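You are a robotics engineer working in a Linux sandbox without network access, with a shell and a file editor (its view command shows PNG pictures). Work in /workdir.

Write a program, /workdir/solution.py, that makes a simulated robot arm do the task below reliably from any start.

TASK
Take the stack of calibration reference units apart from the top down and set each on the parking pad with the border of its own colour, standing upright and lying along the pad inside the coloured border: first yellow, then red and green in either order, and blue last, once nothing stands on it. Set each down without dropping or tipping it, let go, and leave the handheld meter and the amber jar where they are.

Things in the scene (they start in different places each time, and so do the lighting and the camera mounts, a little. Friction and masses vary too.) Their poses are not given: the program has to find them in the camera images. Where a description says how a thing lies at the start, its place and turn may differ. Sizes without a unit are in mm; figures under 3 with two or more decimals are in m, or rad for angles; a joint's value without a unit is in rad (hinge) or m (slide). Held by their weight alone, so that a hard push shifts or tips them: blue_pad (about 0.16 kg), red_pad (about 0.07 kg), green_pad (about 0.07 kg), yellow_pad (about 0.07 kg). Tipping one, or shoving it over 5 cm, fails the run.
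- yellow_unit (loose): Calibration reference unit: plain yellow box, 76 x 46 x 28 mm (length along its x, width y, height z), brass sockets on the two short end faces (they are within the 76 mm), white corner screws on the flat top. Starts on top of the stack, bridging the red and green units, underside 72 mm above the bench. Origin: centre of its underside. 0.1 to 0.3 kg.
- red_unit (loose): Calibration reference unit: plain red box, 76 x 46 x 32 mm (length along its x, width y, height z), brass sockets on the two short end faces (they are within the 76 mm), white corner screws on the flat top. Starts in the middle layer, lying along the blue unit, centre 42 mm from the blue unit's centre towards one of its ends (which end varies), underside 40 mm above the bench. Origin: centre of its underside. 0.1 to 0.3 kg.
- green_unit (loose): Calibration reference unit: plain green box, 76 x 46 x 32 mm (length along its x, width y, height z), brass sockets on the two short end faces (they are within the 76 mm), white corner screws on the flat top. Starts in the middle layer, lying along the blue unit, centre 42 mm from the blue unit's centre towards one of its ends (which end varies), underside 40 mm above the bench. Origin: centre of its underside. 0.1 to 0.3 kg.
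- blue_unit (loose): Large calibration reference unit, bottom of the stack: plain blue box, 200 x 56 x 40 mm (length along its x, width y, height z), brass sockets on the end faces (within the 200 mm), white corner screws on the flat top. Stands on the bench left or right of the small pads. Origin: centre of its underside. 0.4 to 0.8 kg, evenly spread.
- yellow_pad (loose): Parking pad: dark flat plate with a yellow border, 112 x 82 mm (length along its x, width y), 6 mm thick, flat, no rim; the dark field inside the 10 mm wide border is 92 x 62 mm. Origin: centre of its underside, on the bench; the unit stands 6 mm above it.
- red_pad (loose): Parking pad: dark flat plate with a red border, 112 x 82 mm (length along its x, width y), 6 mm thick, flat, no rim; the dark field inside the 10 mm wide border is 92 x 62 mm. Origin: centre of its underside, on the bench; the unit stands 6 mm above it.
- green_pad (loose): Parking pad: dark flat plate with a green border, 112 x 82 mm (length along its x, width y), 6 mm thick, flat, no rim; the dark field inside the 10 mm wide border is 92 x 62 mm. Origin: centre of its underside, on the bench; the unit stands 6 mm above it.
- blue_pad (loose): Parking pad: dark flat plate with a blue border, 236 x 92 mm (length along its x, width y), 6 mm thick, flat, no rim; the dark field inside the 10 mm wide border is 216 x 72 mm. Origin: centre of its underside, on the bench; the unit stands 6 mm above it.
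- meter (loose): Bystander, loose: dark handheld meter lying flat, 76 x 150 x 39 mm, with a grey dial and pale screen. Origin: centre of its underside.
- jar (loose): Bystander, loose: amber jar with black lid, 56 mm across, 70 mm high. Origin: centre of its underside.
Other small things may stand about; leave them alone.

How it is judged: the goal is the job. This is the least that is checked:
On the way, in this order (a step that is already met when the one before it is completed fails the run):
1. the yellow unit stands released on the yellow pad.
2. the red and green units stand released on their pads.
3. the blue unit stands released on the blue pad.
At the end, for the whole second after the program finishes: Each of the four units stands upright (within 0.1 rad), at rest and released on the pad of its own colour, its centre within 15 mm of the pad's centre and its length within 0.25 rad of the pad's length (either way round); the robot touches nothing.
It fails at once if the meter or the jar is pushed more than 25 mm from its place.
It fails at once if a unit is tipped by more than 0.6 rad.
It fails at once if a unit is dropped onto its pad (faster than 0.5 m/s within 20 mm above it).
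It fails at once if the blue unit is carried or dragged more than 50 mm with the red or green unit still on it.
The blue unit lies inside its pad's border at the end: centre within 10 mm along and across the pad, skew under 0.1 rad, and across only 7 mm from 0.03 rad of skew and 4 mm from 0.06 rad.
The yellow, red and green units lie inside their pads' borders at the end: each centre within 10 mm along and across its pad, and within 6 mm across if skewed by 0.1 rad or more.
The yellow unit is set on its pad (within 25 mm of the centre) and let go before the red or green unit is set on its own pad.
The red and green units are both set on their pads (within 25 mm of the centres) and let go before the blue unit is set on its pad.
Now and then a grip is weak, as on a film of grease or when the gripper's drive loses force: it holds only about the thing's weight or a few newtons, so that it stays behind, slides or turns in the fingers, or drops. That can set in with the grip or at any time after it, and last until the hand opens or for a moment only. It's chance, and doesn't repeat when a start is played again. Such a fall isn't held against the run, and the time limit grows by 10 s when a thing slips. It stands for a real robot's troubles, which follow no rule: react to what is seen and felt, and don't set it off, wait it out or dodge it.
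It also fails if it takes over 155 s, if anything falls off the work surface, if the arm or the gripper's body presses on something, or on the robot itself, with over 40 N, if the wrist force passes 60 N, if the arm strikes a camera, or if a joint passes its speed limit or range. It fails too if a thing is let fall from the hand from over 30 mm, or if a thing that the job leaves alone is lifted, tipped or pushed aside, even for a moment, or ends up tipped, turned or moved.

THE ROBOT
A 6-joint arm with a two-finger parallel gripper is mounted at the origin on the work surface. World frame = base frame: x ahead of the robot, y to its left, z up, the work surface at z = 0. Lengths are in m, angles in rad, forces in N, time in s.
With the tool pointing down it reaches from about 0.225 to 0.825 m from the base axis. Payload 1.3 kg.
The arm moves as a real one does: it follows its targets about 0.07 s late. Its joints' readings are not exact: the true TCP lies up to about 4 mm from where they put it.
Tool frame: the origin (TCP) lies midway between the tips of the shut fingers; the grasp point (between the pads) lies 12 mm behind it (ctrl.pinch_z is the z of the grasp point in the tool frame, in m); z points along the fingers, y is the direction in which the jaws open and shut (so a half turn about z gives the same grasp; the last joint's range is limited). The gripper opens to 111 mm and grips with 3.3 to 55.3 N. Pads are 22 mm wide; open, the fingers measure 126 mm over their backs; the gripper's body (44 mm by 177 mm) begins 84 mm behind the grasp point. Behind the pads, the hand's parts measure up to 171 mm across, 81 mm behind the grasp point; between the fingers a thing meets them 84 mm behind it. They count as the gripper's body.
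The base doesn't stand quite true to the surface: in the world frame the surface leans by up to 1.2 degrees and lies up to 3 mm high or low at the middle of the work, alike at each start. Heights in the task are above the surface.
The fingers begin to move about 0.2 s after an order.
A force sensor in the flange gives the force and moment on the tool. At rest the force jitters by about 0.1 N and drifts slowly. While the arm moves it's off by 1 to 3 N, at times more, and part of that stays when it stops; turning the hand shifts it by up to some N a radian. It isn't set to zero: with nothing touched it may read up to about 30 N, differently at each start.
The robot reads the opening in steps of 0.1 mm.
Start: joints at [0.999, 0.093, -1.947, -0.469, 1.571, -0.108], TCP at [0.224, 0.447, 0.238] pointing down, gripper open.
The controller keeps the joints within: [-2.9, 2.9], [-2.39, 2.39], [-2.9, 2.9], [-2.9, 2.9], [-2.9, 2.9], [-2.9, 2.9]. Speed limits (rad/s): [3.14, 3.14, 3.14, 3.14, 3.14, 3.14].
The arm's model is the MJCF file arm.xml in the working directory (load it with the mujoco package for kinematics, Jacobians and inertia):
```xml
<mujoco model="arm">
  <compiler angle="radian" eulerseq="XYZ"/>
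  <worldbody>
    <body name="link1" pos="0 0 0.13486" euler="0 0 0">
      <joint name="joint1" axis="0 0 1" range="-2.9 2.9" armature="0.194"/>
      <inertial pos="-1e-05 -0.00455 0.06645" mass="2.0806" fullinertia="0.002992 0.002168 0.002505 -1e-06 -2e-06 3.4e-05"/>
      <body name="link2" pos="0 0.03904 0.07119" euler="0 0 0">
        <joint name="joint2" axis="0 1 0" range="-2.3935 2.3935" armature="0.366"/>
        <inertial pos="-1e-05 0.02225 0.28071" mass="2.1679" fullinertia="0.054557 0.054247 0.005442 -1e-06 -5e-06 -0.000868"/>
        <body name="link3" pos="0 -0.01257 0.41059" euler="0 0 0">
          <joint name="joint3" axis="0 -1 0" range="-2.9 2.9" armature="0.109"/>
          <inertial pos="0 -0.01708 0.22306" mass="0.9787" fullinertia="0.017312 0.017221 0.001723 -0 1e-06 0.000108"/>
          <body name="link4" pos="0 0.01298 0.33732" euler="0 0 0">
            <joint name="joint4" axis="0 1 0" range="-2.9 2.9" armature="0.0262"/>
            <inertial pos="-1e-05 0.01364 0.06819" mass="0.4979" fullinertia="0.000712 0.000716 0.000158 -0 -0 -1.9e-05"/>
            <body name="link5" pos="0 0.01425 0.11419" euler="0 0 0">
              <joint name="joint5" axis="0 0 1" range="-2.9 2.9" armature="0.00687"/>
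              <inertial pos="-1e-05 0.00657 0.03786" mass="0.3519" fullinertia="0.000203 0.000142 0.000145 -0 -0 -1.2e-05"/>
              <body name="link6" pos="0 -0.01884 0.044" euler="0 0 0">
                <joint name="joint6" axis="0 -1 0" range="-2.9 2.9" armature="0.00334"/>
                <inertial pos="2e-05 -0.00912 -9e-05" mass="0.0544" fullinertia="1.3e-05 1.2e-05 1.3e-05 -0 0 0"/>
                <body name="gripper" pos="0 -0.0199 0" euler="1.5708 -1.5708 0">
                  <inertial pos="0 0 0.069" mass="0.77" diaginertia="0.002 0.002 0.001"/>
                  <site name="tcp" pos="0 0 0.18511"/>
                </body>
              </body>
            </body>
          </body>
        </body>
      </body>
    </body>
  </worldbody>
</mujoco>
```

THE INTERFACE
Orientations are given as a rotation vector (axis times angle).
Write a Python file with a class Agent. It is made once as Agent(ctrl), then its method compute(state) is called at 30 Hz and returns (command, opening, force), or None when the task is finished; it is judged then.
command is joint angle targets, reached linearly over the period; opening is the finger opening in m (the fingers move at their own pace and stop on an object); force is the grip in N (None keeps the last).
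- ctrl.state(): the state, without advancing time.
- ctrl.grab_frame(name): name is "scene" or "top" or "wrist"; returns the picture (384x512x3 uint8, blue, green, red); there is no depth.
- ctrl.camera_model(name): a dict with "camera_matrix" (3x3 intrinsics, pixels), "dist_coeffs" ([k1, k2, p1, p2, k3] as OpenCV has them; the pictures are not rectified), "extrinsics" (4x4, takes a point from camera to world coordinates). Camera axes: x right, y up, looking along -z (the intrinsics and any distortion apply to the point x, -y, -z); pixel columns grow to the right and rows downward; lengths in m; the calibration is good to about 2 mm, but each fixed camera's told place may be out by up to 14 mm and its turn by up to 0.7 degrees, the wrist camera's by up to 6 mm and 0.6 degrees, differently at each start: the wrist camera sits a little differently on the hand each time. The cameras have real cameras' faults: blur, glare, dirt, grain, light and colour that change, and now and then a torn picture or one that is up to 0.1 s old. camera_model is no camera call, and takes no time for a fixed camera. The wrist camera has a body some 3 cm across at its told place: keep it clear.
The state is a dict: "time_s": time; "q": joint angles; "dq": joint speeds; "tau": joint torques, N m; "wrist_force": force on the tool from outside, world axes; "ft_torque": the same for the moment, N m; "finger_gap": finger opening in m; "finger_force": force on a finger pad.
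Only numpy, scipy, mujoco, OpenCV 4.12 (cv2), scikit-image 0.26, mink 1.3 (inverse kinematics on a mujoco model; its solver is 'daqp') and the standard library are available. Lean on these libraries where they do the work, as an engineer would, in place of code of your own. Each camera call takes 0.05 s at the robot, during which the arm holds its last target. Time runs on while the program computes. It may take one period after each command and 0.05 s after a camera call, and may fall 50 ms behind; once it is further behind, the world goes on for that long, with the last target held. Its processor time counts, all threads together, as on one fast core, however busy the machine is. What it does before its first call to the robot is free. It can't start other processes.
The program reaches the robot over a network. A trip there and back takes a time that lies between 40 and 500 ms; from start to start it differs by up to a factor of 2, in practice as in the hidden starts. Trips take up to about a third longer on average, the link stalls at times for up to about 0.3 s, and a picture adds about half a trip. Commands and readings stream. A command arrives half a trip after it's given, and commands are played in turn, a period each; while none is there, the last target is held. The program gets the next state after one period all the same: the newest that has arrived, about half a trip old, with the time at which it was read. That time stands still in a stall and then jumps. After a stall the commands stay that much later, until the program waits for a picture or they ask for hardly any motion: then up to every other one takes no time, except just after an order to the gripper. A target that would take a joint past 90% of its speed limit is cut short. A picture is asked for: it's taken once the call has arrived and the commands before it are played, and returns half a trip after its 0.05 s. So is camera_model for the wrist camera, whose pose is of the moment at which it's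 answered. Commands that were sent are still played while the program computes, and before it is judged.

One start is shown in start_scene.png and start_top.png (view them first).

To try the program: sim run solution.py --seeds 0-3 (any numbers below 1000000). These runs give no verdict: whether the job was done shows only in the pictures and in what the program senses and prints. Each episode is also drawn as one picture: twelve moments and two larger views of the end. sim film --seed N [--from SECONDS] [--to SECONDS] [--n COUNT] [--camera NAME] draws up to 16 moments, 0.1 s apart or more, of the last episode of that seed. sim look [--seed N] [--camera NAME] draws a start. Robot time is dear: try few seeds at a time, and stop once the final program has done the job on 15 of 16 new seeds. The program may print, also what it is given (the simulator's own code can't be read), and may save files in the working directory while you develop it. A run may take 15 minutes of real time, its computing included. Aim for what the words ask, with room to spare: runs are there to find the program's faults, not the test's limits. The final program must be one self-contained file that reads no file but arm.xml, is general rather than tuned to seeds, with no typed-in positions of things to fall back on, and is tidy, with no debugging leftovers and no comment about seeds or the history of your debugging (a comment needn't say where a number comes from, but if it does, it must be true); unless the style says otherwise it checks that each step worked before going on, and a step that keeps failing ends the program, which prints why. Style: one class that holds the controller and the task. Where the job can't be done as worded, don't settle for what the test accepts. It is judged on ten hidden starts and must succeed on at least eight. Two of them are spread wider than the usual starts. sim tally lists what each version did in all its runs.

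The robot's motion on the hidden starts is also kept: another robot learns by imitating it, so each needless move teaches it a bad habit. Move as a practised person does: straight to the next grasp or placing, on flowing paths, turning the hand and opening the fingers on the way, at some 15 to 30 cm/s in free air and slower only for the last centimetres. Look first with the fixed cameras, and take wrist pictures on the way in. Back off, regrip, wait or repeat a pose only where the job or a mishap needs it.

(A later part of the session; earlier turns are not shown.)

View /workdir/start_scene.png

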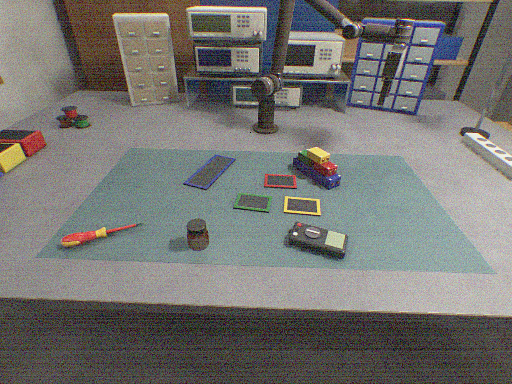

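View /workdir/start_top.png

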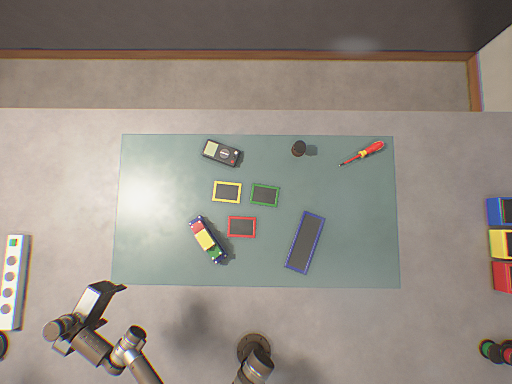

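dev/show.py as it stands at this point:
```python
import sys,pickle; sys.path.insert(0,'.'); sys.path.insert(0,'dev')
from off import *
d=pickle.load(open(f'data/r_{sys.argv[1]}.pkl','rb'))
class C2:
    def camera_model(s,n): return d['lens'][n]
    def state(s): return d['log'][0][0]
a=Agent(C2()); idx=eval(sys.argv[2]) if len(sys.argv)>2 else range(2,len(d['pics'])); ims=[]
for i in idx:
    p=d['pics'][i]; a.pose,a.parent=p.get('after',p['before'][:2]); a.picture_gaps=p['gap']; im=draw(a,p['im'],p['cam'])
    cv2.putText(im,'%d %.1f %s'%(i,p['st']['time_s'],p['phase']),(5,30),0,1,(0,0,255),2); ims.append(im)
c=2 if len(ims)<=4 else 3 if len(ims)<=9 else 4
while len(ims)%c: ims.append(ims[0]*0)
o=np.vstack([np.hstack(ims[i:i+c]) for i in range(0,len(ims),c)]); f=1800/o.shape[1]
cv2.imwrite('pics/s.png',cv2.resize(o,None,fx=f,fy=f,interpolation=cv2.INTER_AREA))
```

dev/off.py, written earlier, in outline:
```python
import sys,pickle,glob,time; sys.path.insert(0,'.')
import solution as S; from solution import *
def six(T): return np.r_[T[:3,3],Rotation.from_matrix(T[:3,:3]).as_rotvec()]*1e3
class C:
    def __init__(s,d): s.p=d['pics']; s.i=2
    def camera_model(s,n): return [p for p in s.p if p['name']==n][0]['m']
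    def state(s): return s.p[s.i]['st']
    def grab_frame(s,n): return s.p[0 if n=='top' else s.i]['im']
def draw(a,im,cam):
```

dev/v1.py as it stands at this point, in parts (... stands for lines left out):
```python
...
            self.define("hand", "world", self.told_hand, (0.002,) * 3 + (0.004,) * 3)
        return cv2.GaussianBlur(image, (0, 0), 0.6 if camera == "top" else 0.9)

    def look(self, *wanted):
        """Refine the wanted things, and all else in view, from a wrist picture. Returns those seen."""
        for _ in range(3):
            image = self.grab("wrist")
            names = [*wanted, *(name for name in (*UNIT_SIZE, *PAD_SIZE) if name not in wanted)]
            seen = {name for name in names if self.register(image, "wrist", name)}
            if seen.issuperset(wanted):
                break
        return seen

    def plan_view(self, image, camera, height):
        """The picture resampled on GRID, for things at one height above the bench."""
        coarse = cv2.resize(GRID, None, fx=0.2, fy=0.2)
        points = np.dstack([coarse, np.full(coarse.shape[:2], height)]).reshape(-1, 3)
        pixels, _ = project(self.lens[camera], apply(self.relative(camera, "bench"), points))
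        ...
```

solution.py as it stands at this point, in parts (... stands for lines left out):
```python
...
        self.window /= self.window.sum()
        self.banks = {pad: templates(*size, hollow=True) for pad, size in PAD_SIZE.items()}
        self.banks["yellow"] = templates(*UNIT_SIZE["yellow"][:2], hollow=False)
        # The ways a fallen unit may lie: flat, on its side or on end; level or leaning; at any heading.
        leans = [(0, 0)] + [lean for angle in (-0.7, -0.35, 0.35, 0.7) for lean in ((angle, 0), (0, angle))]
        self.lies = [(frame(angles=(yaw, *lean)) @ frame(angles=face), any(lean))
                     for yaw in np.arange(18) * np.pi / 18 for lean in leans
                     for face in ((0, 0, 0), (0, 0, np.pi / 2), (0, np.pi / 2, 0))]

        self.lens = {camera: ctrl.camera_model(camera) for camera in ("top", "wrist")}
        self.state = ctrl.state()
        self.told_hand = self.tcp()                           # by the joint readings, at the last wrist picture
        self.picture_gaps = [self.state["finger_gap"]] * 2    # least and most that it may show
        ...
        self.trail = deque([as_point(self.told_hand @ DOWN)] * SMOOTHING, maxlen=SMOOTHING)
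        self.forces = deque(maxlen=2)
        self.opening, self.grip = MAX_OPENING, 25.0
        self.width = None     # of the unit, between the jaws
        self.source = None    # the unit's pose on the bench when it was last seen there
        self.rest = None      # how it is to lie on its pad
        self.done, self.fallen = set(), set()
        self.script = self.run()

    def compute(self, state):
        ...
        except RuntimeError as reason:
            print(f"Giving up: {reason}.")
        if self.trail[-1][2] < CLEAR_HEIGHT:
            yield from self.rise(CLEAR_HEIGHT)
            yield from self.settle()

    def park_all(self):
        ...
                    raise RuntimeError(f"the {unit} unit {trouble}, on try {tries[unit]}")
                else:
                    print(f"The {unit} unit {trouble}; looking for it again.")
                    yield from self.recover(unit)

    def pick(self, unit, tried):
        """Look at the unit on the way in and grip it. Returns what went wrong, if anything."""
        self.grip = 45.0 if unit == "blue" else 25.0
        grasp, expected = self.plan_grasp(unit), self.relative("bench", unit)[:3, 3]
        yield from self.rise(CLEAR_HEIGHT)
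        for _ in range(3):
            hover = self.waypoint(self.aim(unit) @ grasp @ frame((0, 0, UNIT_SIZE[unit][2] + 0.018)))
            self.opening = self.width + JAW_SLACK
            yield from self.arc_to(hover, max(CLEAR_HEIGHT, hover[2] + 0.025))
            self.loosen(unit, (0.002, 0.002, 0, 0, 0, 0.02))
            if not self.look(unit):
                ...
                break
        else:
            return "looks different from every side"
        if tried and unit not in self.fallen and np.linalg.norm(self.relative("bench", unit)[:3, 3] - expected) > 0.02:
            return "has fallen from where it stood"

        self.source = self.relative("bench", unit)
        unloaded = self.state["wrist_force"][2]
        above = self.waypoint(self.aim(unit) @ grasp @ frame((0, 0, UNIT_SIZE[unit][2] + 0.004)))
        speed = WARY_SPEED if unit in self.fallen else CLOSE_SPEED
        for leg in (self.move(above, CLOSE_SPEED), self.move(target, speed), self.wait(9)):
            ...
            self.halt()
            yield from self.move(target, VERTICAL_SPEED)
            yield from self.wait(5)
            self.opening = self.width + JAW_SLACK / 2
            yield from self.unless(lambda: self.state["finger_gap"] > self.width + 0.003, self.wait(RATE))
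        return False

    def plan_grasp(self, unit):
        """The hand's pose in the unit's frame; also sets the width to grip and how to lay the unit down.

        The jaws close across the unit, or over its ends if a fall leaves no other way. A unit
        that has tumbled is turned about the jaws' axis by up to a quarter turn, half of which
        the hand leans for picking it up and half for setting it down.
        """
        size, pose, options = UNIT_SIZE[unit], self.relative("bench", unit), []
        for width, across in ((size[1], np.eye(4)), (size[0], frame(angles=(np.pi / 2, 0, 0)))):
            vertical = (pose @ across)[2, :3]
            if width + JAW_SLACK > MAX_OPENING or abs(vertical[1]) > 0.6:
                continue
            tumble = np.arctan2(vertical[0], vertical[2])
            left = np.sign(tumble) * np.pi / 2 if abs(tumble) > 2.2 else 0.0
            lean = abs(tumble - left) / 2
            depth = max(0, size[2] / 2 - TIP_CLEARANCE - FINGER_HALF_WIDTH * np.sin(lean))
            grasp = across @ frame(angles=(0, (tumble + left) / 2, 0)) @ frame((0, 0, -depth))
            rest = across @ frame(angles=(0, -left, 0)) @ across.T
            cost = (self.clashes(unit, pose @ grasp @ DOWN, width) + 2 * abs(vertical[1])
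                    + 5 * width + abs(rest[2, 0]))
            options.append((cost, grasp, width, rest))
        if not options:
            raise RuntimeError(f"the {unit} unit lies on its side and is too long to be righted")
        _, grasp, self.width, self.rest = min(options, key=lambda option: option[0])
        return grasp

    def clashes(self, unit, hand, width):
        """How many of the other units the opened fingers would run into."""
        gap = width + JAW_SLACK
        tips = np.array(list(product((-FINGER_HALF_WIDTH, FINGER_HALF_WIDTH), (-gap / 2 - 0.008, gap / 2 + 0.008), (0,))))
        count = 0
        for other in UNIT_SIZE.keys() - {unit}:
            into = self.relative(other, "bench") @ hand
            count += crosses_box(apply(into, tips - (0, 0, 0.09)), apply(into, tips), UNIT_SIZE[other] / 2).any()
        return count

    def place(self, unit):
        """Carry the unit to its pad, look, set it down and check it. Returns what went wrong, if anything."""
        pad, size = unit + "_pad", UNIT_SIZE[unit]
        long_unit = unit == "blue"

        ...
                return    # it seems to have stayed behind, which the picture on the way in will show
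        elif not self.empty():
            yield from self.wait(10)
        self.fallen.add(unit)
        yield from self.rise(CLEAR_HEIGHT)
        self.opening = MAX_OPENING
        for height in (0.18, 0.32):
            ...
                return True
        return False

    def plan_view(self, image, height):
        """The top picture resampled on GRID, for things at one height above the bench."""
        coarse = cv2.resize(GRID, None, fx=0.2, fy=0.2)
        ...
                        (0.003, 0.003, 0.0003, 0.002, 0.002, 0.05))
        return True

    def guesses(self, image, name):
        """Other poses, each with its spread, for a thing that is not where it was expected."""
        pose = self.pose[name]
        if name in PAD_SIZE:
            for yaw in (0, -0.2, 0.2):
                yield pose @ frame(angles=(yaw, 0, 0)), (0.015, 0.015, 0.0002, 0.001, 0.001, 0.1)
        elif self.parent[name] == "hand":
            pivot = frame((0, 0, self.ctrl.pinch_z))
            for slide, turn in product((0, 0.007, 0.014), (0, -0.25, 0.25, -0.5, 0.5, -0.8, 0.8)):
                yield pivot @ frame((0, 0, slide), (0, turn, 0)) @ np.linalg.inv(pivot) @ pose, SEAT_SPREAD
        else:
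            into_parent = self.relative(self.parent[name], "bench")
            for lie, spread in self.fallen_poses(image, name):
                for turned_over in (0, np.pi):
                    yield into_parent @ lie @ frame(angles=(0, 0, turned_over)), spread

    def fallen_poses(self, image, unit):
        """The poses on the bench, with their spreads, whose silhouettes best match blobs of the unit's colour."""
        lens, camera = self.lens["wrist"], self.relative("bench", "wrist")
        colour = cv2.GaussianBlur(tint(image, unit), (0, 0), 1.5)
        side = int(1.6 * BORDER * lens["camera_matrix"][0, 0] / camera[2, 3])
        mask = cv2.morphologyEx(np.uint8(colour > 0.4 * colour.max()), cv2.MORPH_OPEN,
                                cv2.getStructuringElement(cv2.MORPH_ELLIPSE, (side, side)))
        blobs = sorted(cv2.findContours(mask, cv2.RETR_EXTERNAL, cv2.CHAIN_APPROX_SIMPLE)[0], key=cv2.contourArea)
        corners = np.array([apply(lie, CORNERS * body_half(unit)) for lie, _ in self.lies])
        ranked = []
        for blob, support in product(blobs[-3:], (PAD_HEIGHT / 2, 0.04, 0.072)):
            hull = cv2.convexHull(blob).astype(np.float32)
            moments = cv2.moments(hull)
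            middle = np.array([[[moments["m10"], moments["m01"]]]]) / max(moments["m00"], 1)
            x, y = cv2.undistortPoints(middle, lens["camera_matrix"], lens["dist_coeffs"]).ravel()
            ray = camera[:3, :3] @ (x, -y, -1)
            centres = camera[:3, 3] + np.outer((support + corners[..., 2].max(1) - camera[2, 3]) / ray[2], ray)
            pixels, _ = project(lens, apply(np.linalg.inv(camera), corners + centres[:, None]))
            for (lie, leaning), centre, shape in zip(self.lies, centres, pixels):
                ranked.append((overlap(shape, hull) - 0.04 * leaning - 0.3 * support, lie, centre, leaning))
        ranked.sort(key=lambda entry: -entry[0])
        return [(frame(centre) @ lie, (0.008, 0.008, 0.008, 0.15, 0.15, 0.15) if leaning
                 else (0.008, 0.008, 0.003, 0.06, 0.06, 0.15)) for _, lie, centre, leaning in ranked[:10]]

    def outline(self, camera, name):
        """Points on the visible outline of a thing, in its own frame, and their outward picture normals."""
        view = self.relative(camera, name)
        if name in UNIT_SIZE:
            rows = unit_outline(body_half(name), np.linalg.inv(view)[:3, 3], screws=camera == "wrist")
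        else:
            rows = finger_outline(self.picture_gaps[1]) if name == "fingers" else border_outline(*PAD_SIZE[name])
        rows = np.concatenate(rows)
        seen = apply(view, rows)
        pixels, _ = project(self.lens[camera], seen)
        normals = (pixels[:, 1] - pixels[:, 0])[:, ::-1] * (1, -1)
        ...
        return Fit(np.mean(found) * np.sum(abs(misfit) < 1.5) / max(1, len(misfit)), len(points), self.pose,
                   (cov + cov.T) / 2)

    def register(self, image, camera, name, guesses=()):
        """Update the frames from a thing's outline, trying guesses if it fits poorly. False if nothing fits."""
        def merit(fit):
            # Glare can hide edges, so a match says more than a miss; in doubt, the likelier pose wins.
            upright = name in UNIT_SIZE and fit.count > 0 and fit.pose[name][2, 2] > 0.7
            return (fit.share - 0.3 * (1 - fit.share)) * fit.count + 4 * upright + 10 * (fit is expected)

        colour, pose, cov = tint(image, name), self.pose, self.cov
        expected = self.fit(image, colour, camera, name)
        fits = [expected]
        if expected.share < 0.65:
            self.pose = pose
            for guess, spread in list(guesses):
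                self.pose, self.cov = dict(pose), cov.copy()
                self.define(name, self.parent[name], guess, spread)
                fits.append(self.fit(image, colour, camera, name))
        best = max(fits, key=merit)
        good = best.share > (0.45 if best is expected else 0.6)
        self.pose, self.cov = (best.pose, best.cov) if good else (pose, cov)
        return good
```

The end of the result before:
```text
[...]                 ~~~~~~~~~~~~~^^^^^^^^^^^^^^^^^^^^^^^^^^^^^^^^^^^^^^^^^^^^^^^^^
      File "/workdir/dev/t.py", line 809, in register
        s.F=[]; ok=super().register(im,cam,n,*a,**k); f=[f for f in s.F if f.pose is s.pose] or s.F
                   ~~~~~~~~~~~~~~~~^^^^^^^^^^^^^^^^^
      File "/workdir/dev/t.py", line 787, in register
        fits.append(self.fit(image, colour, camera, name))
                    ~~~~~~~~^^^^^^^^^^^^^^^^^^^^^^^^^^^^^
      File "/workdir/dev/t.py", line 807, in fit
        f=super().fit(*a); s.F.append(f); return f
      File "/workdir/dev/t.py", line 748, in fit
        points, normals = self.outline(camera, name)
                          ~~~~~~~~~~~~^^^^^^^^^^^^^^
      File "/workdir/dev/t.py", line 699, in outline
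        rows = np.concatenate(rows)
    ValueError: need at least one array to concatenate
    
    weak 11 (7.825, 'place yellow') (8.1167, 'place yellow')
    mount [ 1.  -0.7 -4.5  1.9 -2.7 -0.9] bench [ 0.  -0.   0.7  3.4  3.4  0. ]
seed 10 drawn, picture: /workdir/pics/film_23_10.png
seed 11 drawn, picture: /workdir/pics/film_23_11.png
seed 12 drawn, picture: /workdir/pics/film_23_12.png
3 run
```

```bash
cd /workdir; python3 dev/show.py 4928657 '[3,5,9,11,13,17]'; cp pics/s.png pics/a.png;  python3 dev/show.py 4580822 '[3,4,6,10,16,22,24,33,34]'; cp pics/s.png pics/b.png; python3 dev/show.py 4705707 '[3,5]'
```

View /workdir/pics/a.png

View /workdir/pics/b.png

View /workdir/pics/s.png

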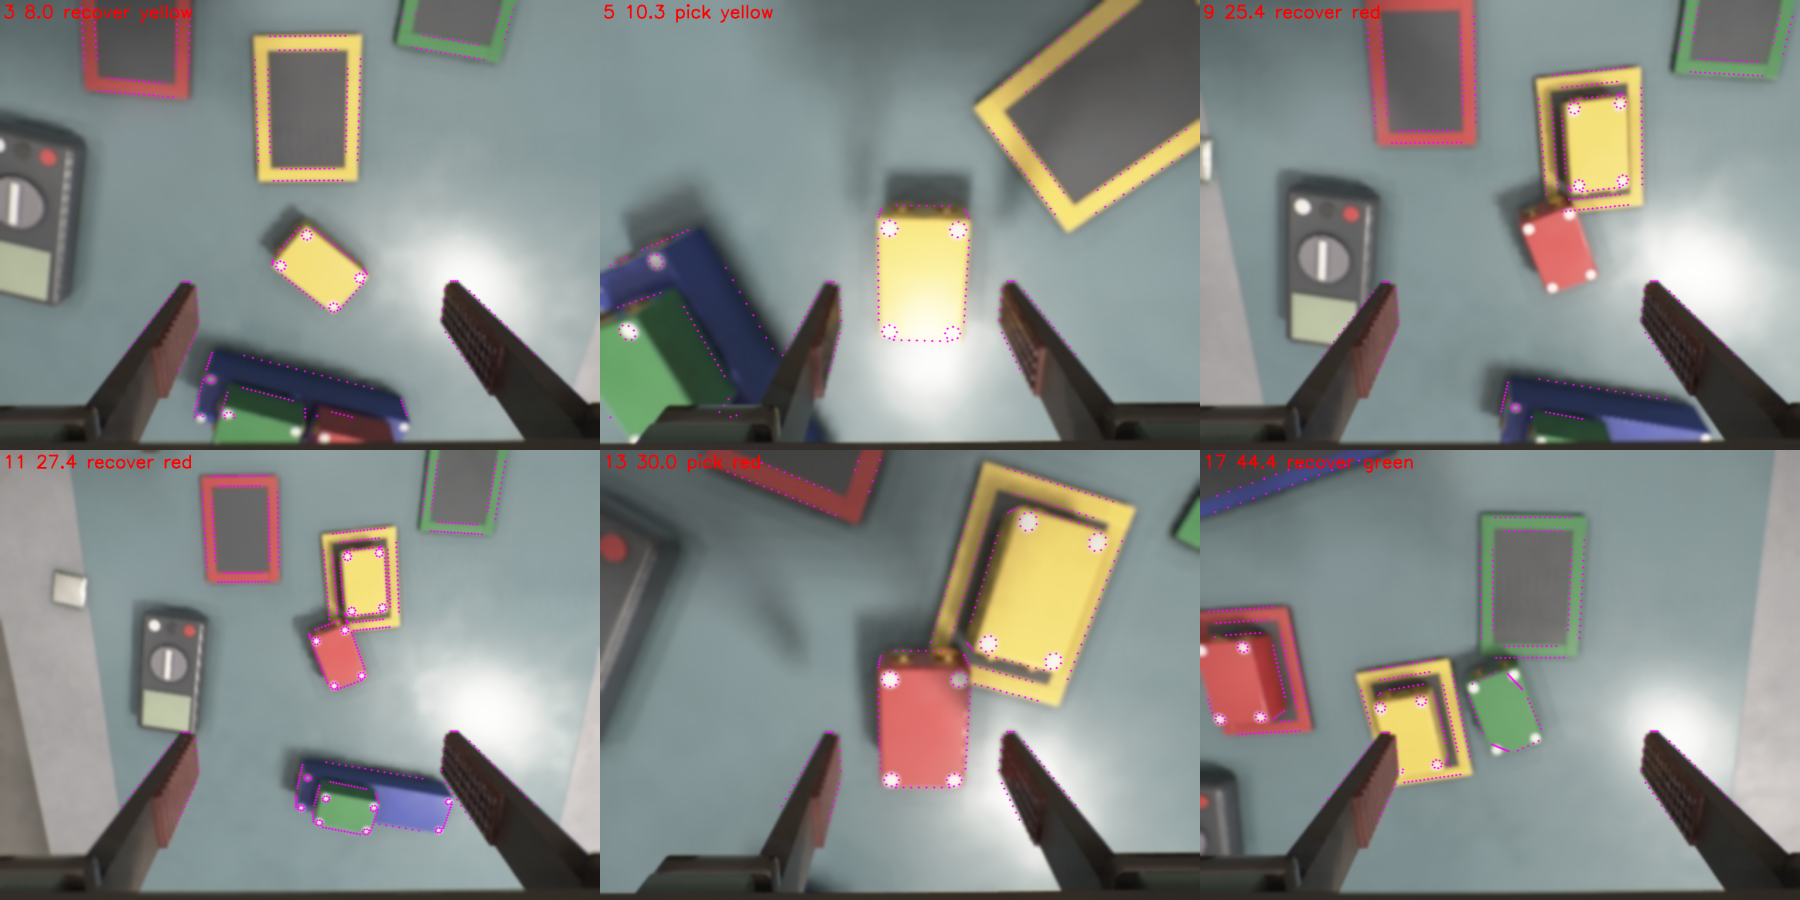

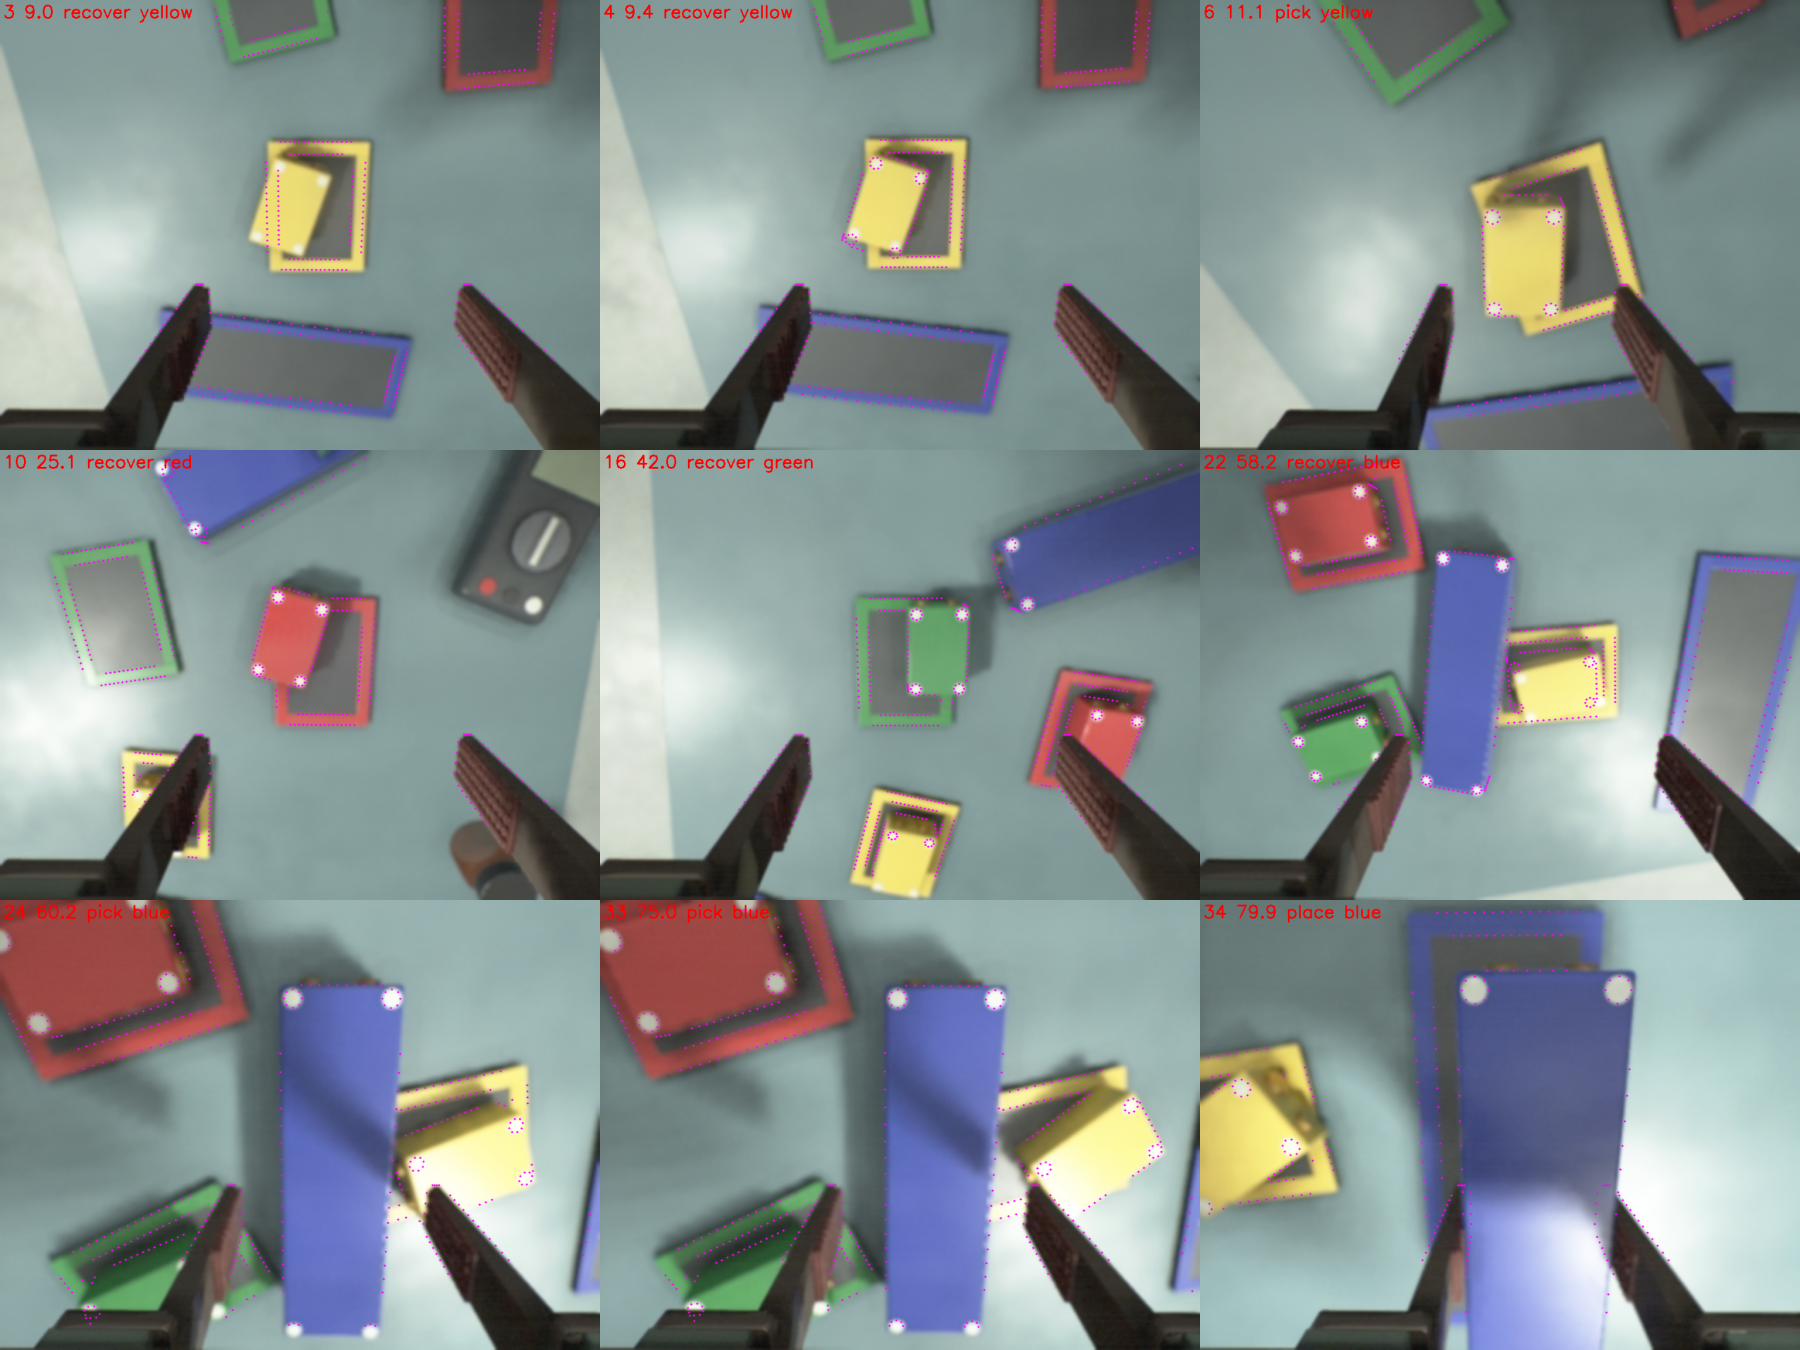

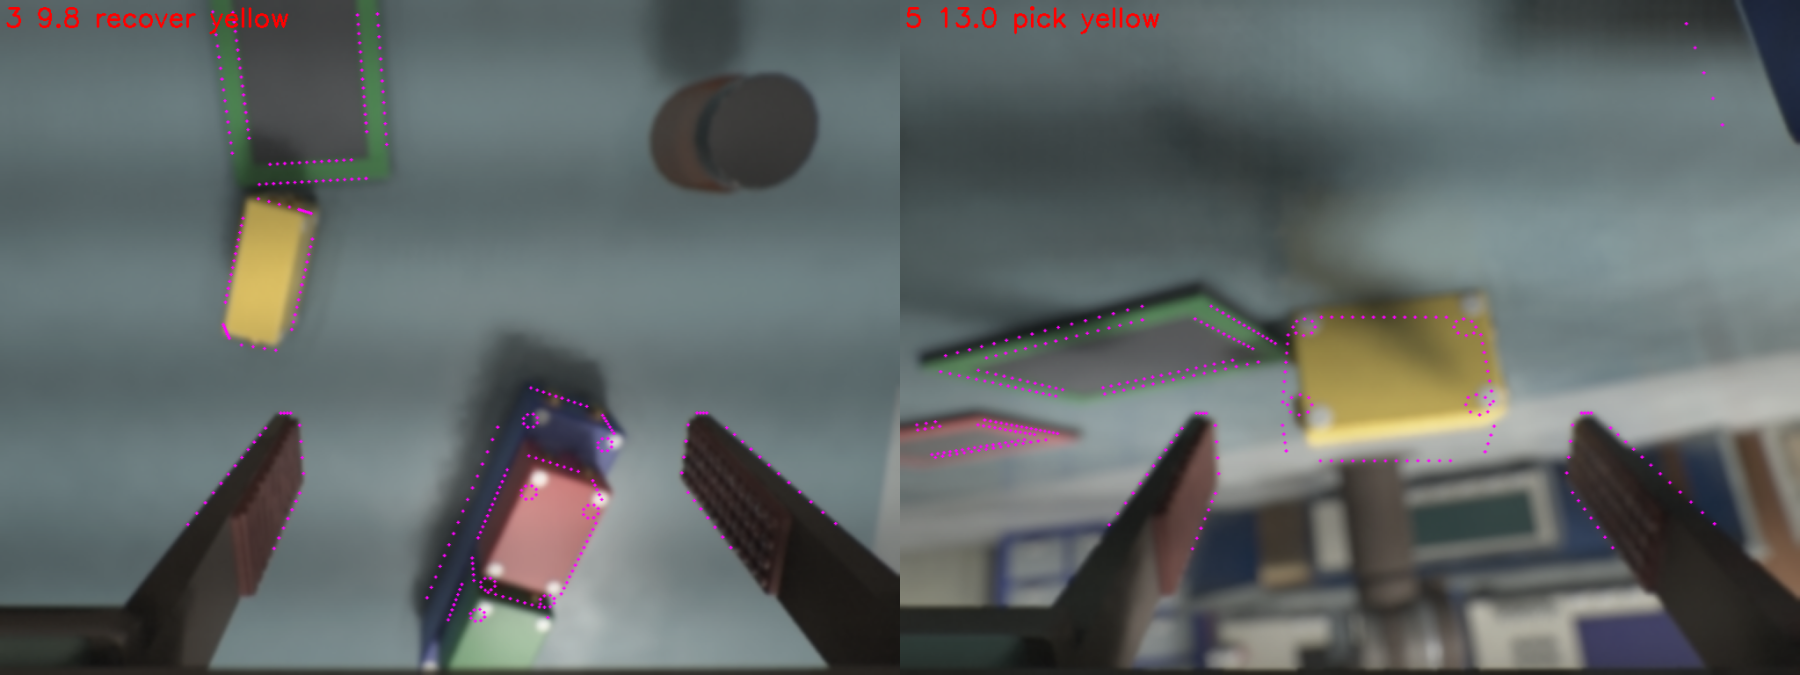

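```bash
cd /workdir; python3 - <<'E'
s=open('solution.py').read()
def rep(a,b):
    global s
    assert s.count(a)==1,a
    s=s.replace(a,b)
def between(a,b,new):
    global s
    i=s.index(a); j=s.index(b,i) if b else len(s); s=s[:i]+new+s[j:]
between("        self.lies = [","\n        self.lens =",'''        self.lies = [np.array([frame(angles=(yaw, *lean)) @ frame(angles=face)
                               for yaw in np.arange(24) * np.pi / 24 for lean in choice])
                     for choice in ([(0, 0)], leans) for face in ((0, 0, 0), (0, 0, np.pi / 2), (0, np.pi / 2, 0))]
''')
rep("        # The ways a fallen unit may lie: flat, on its side or on end; level or leaning; at any heading.\n        leans = [(0, 0)] + [lean","        # The ways a fallen unit may lie, at any heading: flat, on its side or on end; first level, then leaning.\n        leans = [lean")
rep("        self.width = None     # of the unit, between the jaws\n","        self.width = None     # of the unit, between the jaws\n        self.slack = None     # how much wider the jaws open to reach round it\n")
rep("        self.done, self.fallen = set(), set()\n","        self.done = set()\n        self.shaken = set()   # units that have fallen, or were near one that fell\n")
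s=s.replace("self.fallen.add(unit)\n        ","").replace("self.fallen_poses","self.FP").replace("self.fallen","self.shaken").replace("self.FP","self.fallen_poses")
rep("""            self.opening = self.width + JAW_SLACK
            yield from self.arc_to""","""            self.opening = self.width + self.slack
            yield from self.arc_to""")
rep("""        self.source = self.relative("bench", unit)
        unloaded""","""        self.source = self.relative("bench", unit)
        self.opening = self.width + self.slack
        unloaded""")
rep("""                    yield from self.recover(unit)
""","""                    yield from self.recover(unit)
            self.done -= {name for name in self.shaken if not self.parked(name)}
""")
between("    def plan_grasp","    def place",'''    def plan_grasp(self, unit):
        """The hand's pose in the unit's frame; also sets how wide to open and how to lay the unit down.

        The jaws close across the middle of the unit, unless a fall calls for another place or for a
        grip over the ends. A unit that has tumbled is turned about the jaws' axis by up to a quarter
        turn, half of which the hand leans for picking it up and half for setting it down.
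        """
        size, pose, options = UNIT_SIZE[unit], self.relative("bench", unit), []
        clearance = TIP_CLEARANCE + PAD_HEIGHT / 2 * (unit in self.shaken)    # it may lie next to a pad
        for width, length, across in ((size[1], size[0], np.eye(4)), (size[0], size[1], frame(angles=(np.pi / 2, 0, 0)))):
            vertical = (pose @ across)[2, :3]
            if width + JAW_SLACK > MAX_OPENING or abs(vertical[1]) > 0.72:
                continue
            tumble = np.arctan2(vertical[0], vertical[2])
            left = np.sign(tumble) * np.pi / 2 if abs(tumble) > 1.8 else 0.0
            rest = across @ frame(angles=(0, -left, 0)) @ across.T
            depth = max(0, size[2] / 2 - clearance - FINGER_HALF_WIDTH * np.sin(abs(tumble - left) / 2))
            for aside, slack in product((0, -0.1, 0.1, -0.2, 0.2), (JAW_SLACK, JAW_SLACK / 2)):
                grasp = across @ frame((aside * length, 0, 0), (0, (tumble + left) / 2, 0)) @ frame((0, 0, -depth))
                cost = 3 * abs(vertical[1]) + 10 * width + abs(rest[2, 0]) + abs(aside) - 10 * slack
                options.append((cost, grasp, width, slack, rest))
        if not options:
            raise RuntimeError(f"the {unit} unit lies on its side and is too long to be righted")
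        options.sort(key=lambda option: option[0])
        free = (option for option in options if not self.clashes(unit, pose @ option[1] @ DOWN, option[2] + option[3]))
        _, grasp, self.width, self.slack, self.rest = next(free, options[0])
        return grasp

    def clashes(self, unit, hand, gap):
        """Whether the opened fingers would run into another unit."""
        tips = np.array(list(product(np.linspace(-1, 1, 3) * (FINGER_HALF_WIDTH + 0.002),
                                     (-gap / 2 - 0.01, -gap / 2, gap / 2, gap / 2 + 0.01), (0,))))
        for other in UNIT_SIZE.keys() - {unit}:
            into = self.relative(other, "bench") @ hand
            if crosses_box(apply(into, tips - (0, 0, 0.09)), apply(into, tips), UNIT_SIZE[other] / 2).any():
                return True
        return False

''')
between("        yield from self.rise(CLEAR_HEIGHT)\n        self.opening = MAX_OPENING","    def empty",'''        for name in (*PAD_SIZE, *UNIT_SIZE):
            if name == unit or np.linalg.norm(self.aim(name)[:2, 3] - spot[:2]) < 0.2:
                self.loosen(name, (0.005, 0.005, 0, 0, 0, 0.06))
                self.shaken |= {name} & UNIT_SIZE.keys()
        yield from self.rise(CLEAR_HEIGHT)
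        self.opening = MAX_OPENING
        for height in (0.17, 0.32):
            yield from self.arc_to(np.r_[spot[:2], height, self.trail[-1][3], 0, 0], height + 0.01)
            if self.look(unit):
                break
        else:
            raise RuntimeError(f"the {unit} unit cannot be found")
        if self.parked(unit):
            self.done.add(unit)

''')
between("    def look","    def plan_view",'''    def look(self, *wanted):
        """Refine the wanted things from a wrist picture, then the pads and shaken units. True if all wanted are seen."""
        for _ in range(2):
            image = self.grab("wrist")
            if all([self.register(image, "wrist", name, self.guesses(image, name)) for name in wanted]):
                for name in (*PAD_SIZE, *sorted(self.shaken)):
                    if name not in wanted:
                        in_view = name in self.shaken and len(self.outline("wrist", name)[0]) > 60
                        self.register(image, "wrist", name, self.guesses(image, name) if in_view else ())
                return True
        return False

''')
between("    def guesses","    def outline",'''    def guesses(self, image, name):
        """Other poses for a thing that is not where it was expected, each with its spread and a handicap."""
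        pose = self.pose[name]
        if name in PAD_SIZE:
            for yaw in (0, -0.2, 0.2):
                yield pose @ frame(angles=(yaw, 0, 0)), (0.015, 0.015, 0.0002, 0.001, 0.001, 0.1), 0
        elif self.parent[name] == "hand":
            pivot = frame((0, 0, self.ctrl.pinch_z))
            for slide, turn in product((0, 0.007, 0.014), (0, -0.25, 0.25, -0.5, 0.5, -0.8, 0.8)):
                yield pivot @ frame((0, 0, slide), (0, turn, 0)) @ np.linalg.inv(pivot) @ pose, SEAT_SPREAD, 0
        else:
            into_parent = self.relative(self.parent[name], "bench")
            for lie, leaning, support in self.fallen_poses(image, name):
                spread = (0.008, 0.008, 0.008, 0.15, 0.15, 0.15) if leaning else (0.008, 0.008, 0.003, 0.05, 0.05, 0.15)
                for turned_over in (lie, lie @ frame(angles=(0, 0, np.pi))):
                    yield (into_parent @ turned_over, spread,
                           8 * leaning + 8 * (support > PAD_HEIGHT) + 4 * (turned_over[2, 2] < 0.7))

    def fallen_poses(self, image, unit):
        """For each way to lie and height of support, the poses that best match a blob of the unit's colour."""
        lens, camera = self.lens["wrist"], self.relative("bench", "wrist")
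        colour = cv2.GaussianBlur(tint(image, unit), (0, 0), 1.0)
        side = int(1.7 * BORDER * lens["camera_matrix"][0, 0] / camera[2, 3])
        mask = cv2.morphologyEx(np.uint8(colour > 0.3 * colour.max()), cv2.MORPH_OPEN,
                                cv2.getStructuringElement(cv2.MORPH_ELLIPSE, (side, side)))
        blobs = []
        for blob in sorted(cv2.findContours(mask, cv2.RETR_EXTERNAL, cv2.CHAIN_APPROX_SIMPLE)[0], key=cv2.contourArea)[-3:]:
            hull = cv2.convexHull(blob).astype(np.float32)
            middle = np.array([[cv2.minAreaRect(hull)[0]]])
            x, y = cv2.undistortPoints(middle, lens["camera_matrix"], lens["dist_coeffs"]).ravel()
            ray = camera[:3, :3] @ (x, -y, -1)
            if ray[2] < -0.2:
                blobs.append((hull, ray / ray[2]))
        for (index, lies), support in product(enumerate(self.lies), (PAD_HEIGHT / 2, 0.038, 0.072)):
            leaning, ranked = index >= 3, []
            if leaning and support > PAD_HEIGHT:
                continue
            corners = CORNERS * body_half(unit) @ lies[:, :3, :3].transpose(0, 2, 1)
            for hull, ray in blobs:
                centres = camera[:3, 3] + np.outer(support + corners[..., 2].max(1) - camera[2, 3], ray)
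                pixels, _ = project(lens, apply(np.linalg.inv(camera), corners + centres[:, None]))
                ranked += [(overlap(shape, hull), centre, lie) for shape, centre, lie in zip(pixels, centres, lies)]
            for score, centre, lie in sorted(ranked, key=lambda entry: -entry[0])[:3 if index % 3 == 0 else 1]:
                if score > 0.55:
                    yield frame(centre) @ lie, leaning, support

''')
between("    def register",None,'''    def register(self, image, camera, name, guesses=()):
        """Update the frames from a thing's outline, trying guesses if it fits poorly. False if nothing fits."""
        def merit(fit):
            # Glare can hide edges, so a match says more than a miss.
            return (fit.share - 0.4 * (1 - fit.share)) * fit.count

        colour, pose, cov = tint(image, name), self.pose, self.cov
        best = self.fit(image, colour, camera, name)
        best_merit, good = merit(best) + 10, best.share > 0.45
        if best.share < 0.65:
            self.pose = pose
            for guess, spread, handicap in list(guesses):
                self.pose, self.cov = dict(pose), cov.copy()
                self.define(name, self.parent[name], guess, spread)
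                fit = self.fit(image, colour, camera, name)
                if fit.share > 0.6 and merit(fit) - handicap > best_merit:
                    best, best_merit, good = fit, merit(fit) - handicap, True
        self.pose, self.cov = (best.pose, best.cov) if good else (pose, cov)
        return good
''')
rep("        rows = np.concatenate(rows)\n","        if not rows:\n            return np.zeros((0, 3)), np.zeros((0, 2))\n        rows = np.concatenate(rows)\n")
open('solution.py','w').write(s)
E
mkdir -p data/keep; cp data/r_4928657.pkl data/r_4580822.pkl data/r_4705707.pkl data/keep
cat > dev/search.py <<'E'
import sys,pickle; sys.path.insert(0,'.'); sys.path.insert(0,'dev')
from off import *
np.set_printoptions(precision=2)
def load(id,i):
    d=pickle.load(open(f'data/keep/r_{id}.pkl','rb'))
    class C2:
        pinch_z=-.0115
        def camera_model(s,n): return d['lens'][n]
        def state(s): return d['log'][0][0]
    a=Agent(C2()); p=d['pics'][i]
    def reset(): a.pose,a.parent,a.cov=dict(p['before'][0]),dict(p['before'][1]),p['before'][2].copy(); a.picture_gaps=p['gap']
    reset(); return a,p,reset
ims=[]
for id,i,u in [(4928657,3,'yellow'),(4928657,9,'red'),(4928657,11,'red'),(4928657,17,'green'),(4580822,3,'yellow'),(4580822,4,'yellow'),(4580822,10,'red'),(4580822,16,'green'),(4580822,22,'blue'),(4705707,3,'yellow'),(4705707,5,'yellow'),(4580822,22,'yellow')]:
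    a,p,_=load(id,i); im=p['im'].astype(np.float32); t=time.time(); ok=a.register(im,'wrist',u,a.guesses(im,u)); T=a.relative('bench',u)
    print(id,i,u,ok,T[:3,3]*1e3,T[2,:3],'%.2f'%(time.time()-t)); ims.append(draw(a,p['im'],'wrist'))
o=np.vstack([np.hstack(ims[i:i+4]) for i in range(0,12,4)]); cv2.imwrite('pics/s.png',cv2.resize(o,None,fx=.47,fy=.47,interpolation=cv2.INTER_AREA))
def paint(a,im,u,T,col,rng):
    V=a.relative('wrist','bench')@T; h=body_half(u)-.0005; eye=np.linalg.inv(V)[:3,3]; big=cv2.resize(im,None,fx=3,fy=3); m=np.zeros(big.shape[:2],np.float32)
    def poly(P,c):
        q=np.round((project(a.lens['wrist'],apply(V,P))[0]*3+1)*16).astype(np.int32); cv2.fillConvexPoly(big,cv2.convexHull(q),c,8,4)
    for ax in range(3):
        for sg in(-1,1):
            if sg*eye[ax]>h[ax]:
                sh=max(rng.uniform(.35,.7),sg*T[2,ax]); poly(CORNERS[CORNERS[:,ax]==sg]*h,tuple(float(c*sh) for c in col))
                if ax==2 and sg==1:
                    an=np.arange(16)*np.pi/8
                    for c in CORNERS[CORNERS[:,2]>0]*(body_half(u)-SCREW_INSET): poly(c+.004*np.c_[np.cos(an),np.sin(an),0*an],(220*sh,)*3)
    return cv2.GaussianBlur(cv2.resize(big,None,fx=1/3,fy=1/3,interpolation=cv2.INTER_AREA),(0,0),1.4)
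a,p,reset=load(4705707,3); rng=np.random.default_rng(0); bg=p['im'].astype(np.float32)
for name,ang,sup in [('up',(0,0),0),('padedge',(0.08,0.05),0),('ontop',(0,0),.04),('side',(0,np.pi/2),0),('end',(np.pi/2,0),0),('over',(0,np.pi),0),('pitch',(.5,0),0),('roll',(0,.6),0)]:
    out=[]
    for k in range(10):
        reset(); R=frame(angles=(rng.uniform(-3,3),*ang)); c=a.relative('bench','hand')@np.r_[rng.uniform(-.01,.12),rng.uniform(-.05,.08),0,1]
        T=frame((*c[:2],sup+apply(R,CORNERS*UNIT_SIZE['green']/2)[:,2].max()))@R; im=paint(a,bg,'green',T,(80,150,75),rng)
        a.define('green','bench',frame((.2,.5,.016)),np.full(6,.003))
        ok=a.register(im,'wrist','green',a.guesses(im,'green')); E=a.relative('bench','green')
        out.append('%2.0f/%.2f%s'%(np.linalg.norm(E[:3,3]-T[:3,3])*1e3,np.arccos(min(1,abs(E[:3,2]@T[:3,2]))),'f' if E[:3,2]@T[:3,2]<0 else '') if ok else 'none')
    print(name,*out)
E
OMP_NUM_THREADS=1 python3 dev/search.py
```

View /workdir/pics/s.png

```text
4928657 3 yellow True [512.18 170.36  14.9 ] [ 0.06 -0.09  0.99] 0.31
4928657 9 red True [561.63 127.9   18.02] [-0.07  0.03  1.  ] 0.28
4928657 11 red True [563.61 127.7   17.99] [-0.03  0.01  1.  ] 0.29
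4928657 17 green True [457.2   27.81  17.43] [-0.01 -0.03  1.  ] 0.30
4580822 3 yellow True [ 450.39 -129.31   17.89] [-0.05 -0.01  1.  ] 0.26
4580822 4 yellow True [ 450.07 -128.73   17.78] [-0.05 -0.01  1.  ] 0.28
4580822 10 red True [597.4   24.96  20.12] [-0.01  0.    1.  ] 0.32
4580822 16 green True [475.79  67.48  20.42] [-0.02  0.    1.  ] 0.34
4580822 22 blue True [486.83 -72.35  21.85] [0.01 0.14 0.99] 0.38
4705707 3 yellow True [ 496.2  -153.91   25.86] [ 0.02  1.   -0.01] 0.36
4705707 5 yellow False [ 495.87 -154.89   31.16] [-0.12  0.91 -0.4 ] 0.24
4580822 22 yellow True [ 457.01 -146.77   17.51] [-0.01 -0.01 -1.  ] 0.31
up  1/0.04  1/0.01  1/0.01  1/0.00  1/0.01  2/0.02  1/0.01  1/0.02  1/0.01  1/0.01
padedge  2/0.02  2/0.04  1/0.04  1/0.04  1/0.03  1/0.05  2/0.04  1/0.01  2/0.02  2/0.03
ontop  2/0.01  2/0.01  2/0.02  2/0.01  2/0.01  2/0.02  2/0.01  2/0.02  2/0.01  2/0.00
side  2/0.01  2/0.01  3/0.01  2/0.01  2/0.02f  2/0.03  2/0.01 11/0.04  2/0.01  6/0.03
end 16/0.04f  1/0.00f  0/0.01f  1/0.01  1/0.01f  0/0.01f  0/0.01  1/0.00f  1/0.01f 14/0.04
over  2/0.01  2/0.01  2/0.01  2/0.01  2/0.01  2/0.01  2/0.04  2/0.03  2/0.01  2/0.01
pitch  4/0.19  1/0.01  2/0.02  2/0.02  0/0.01  1/0.09 12/0.42  1/0.02  2/0.01  0/0.00
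roll  1/0.01  1/0.01  0/0.00  1/0.01  0/0.01  1/0.00  4/0.43f  1/0.01  1/0.00  5/0.55f
```

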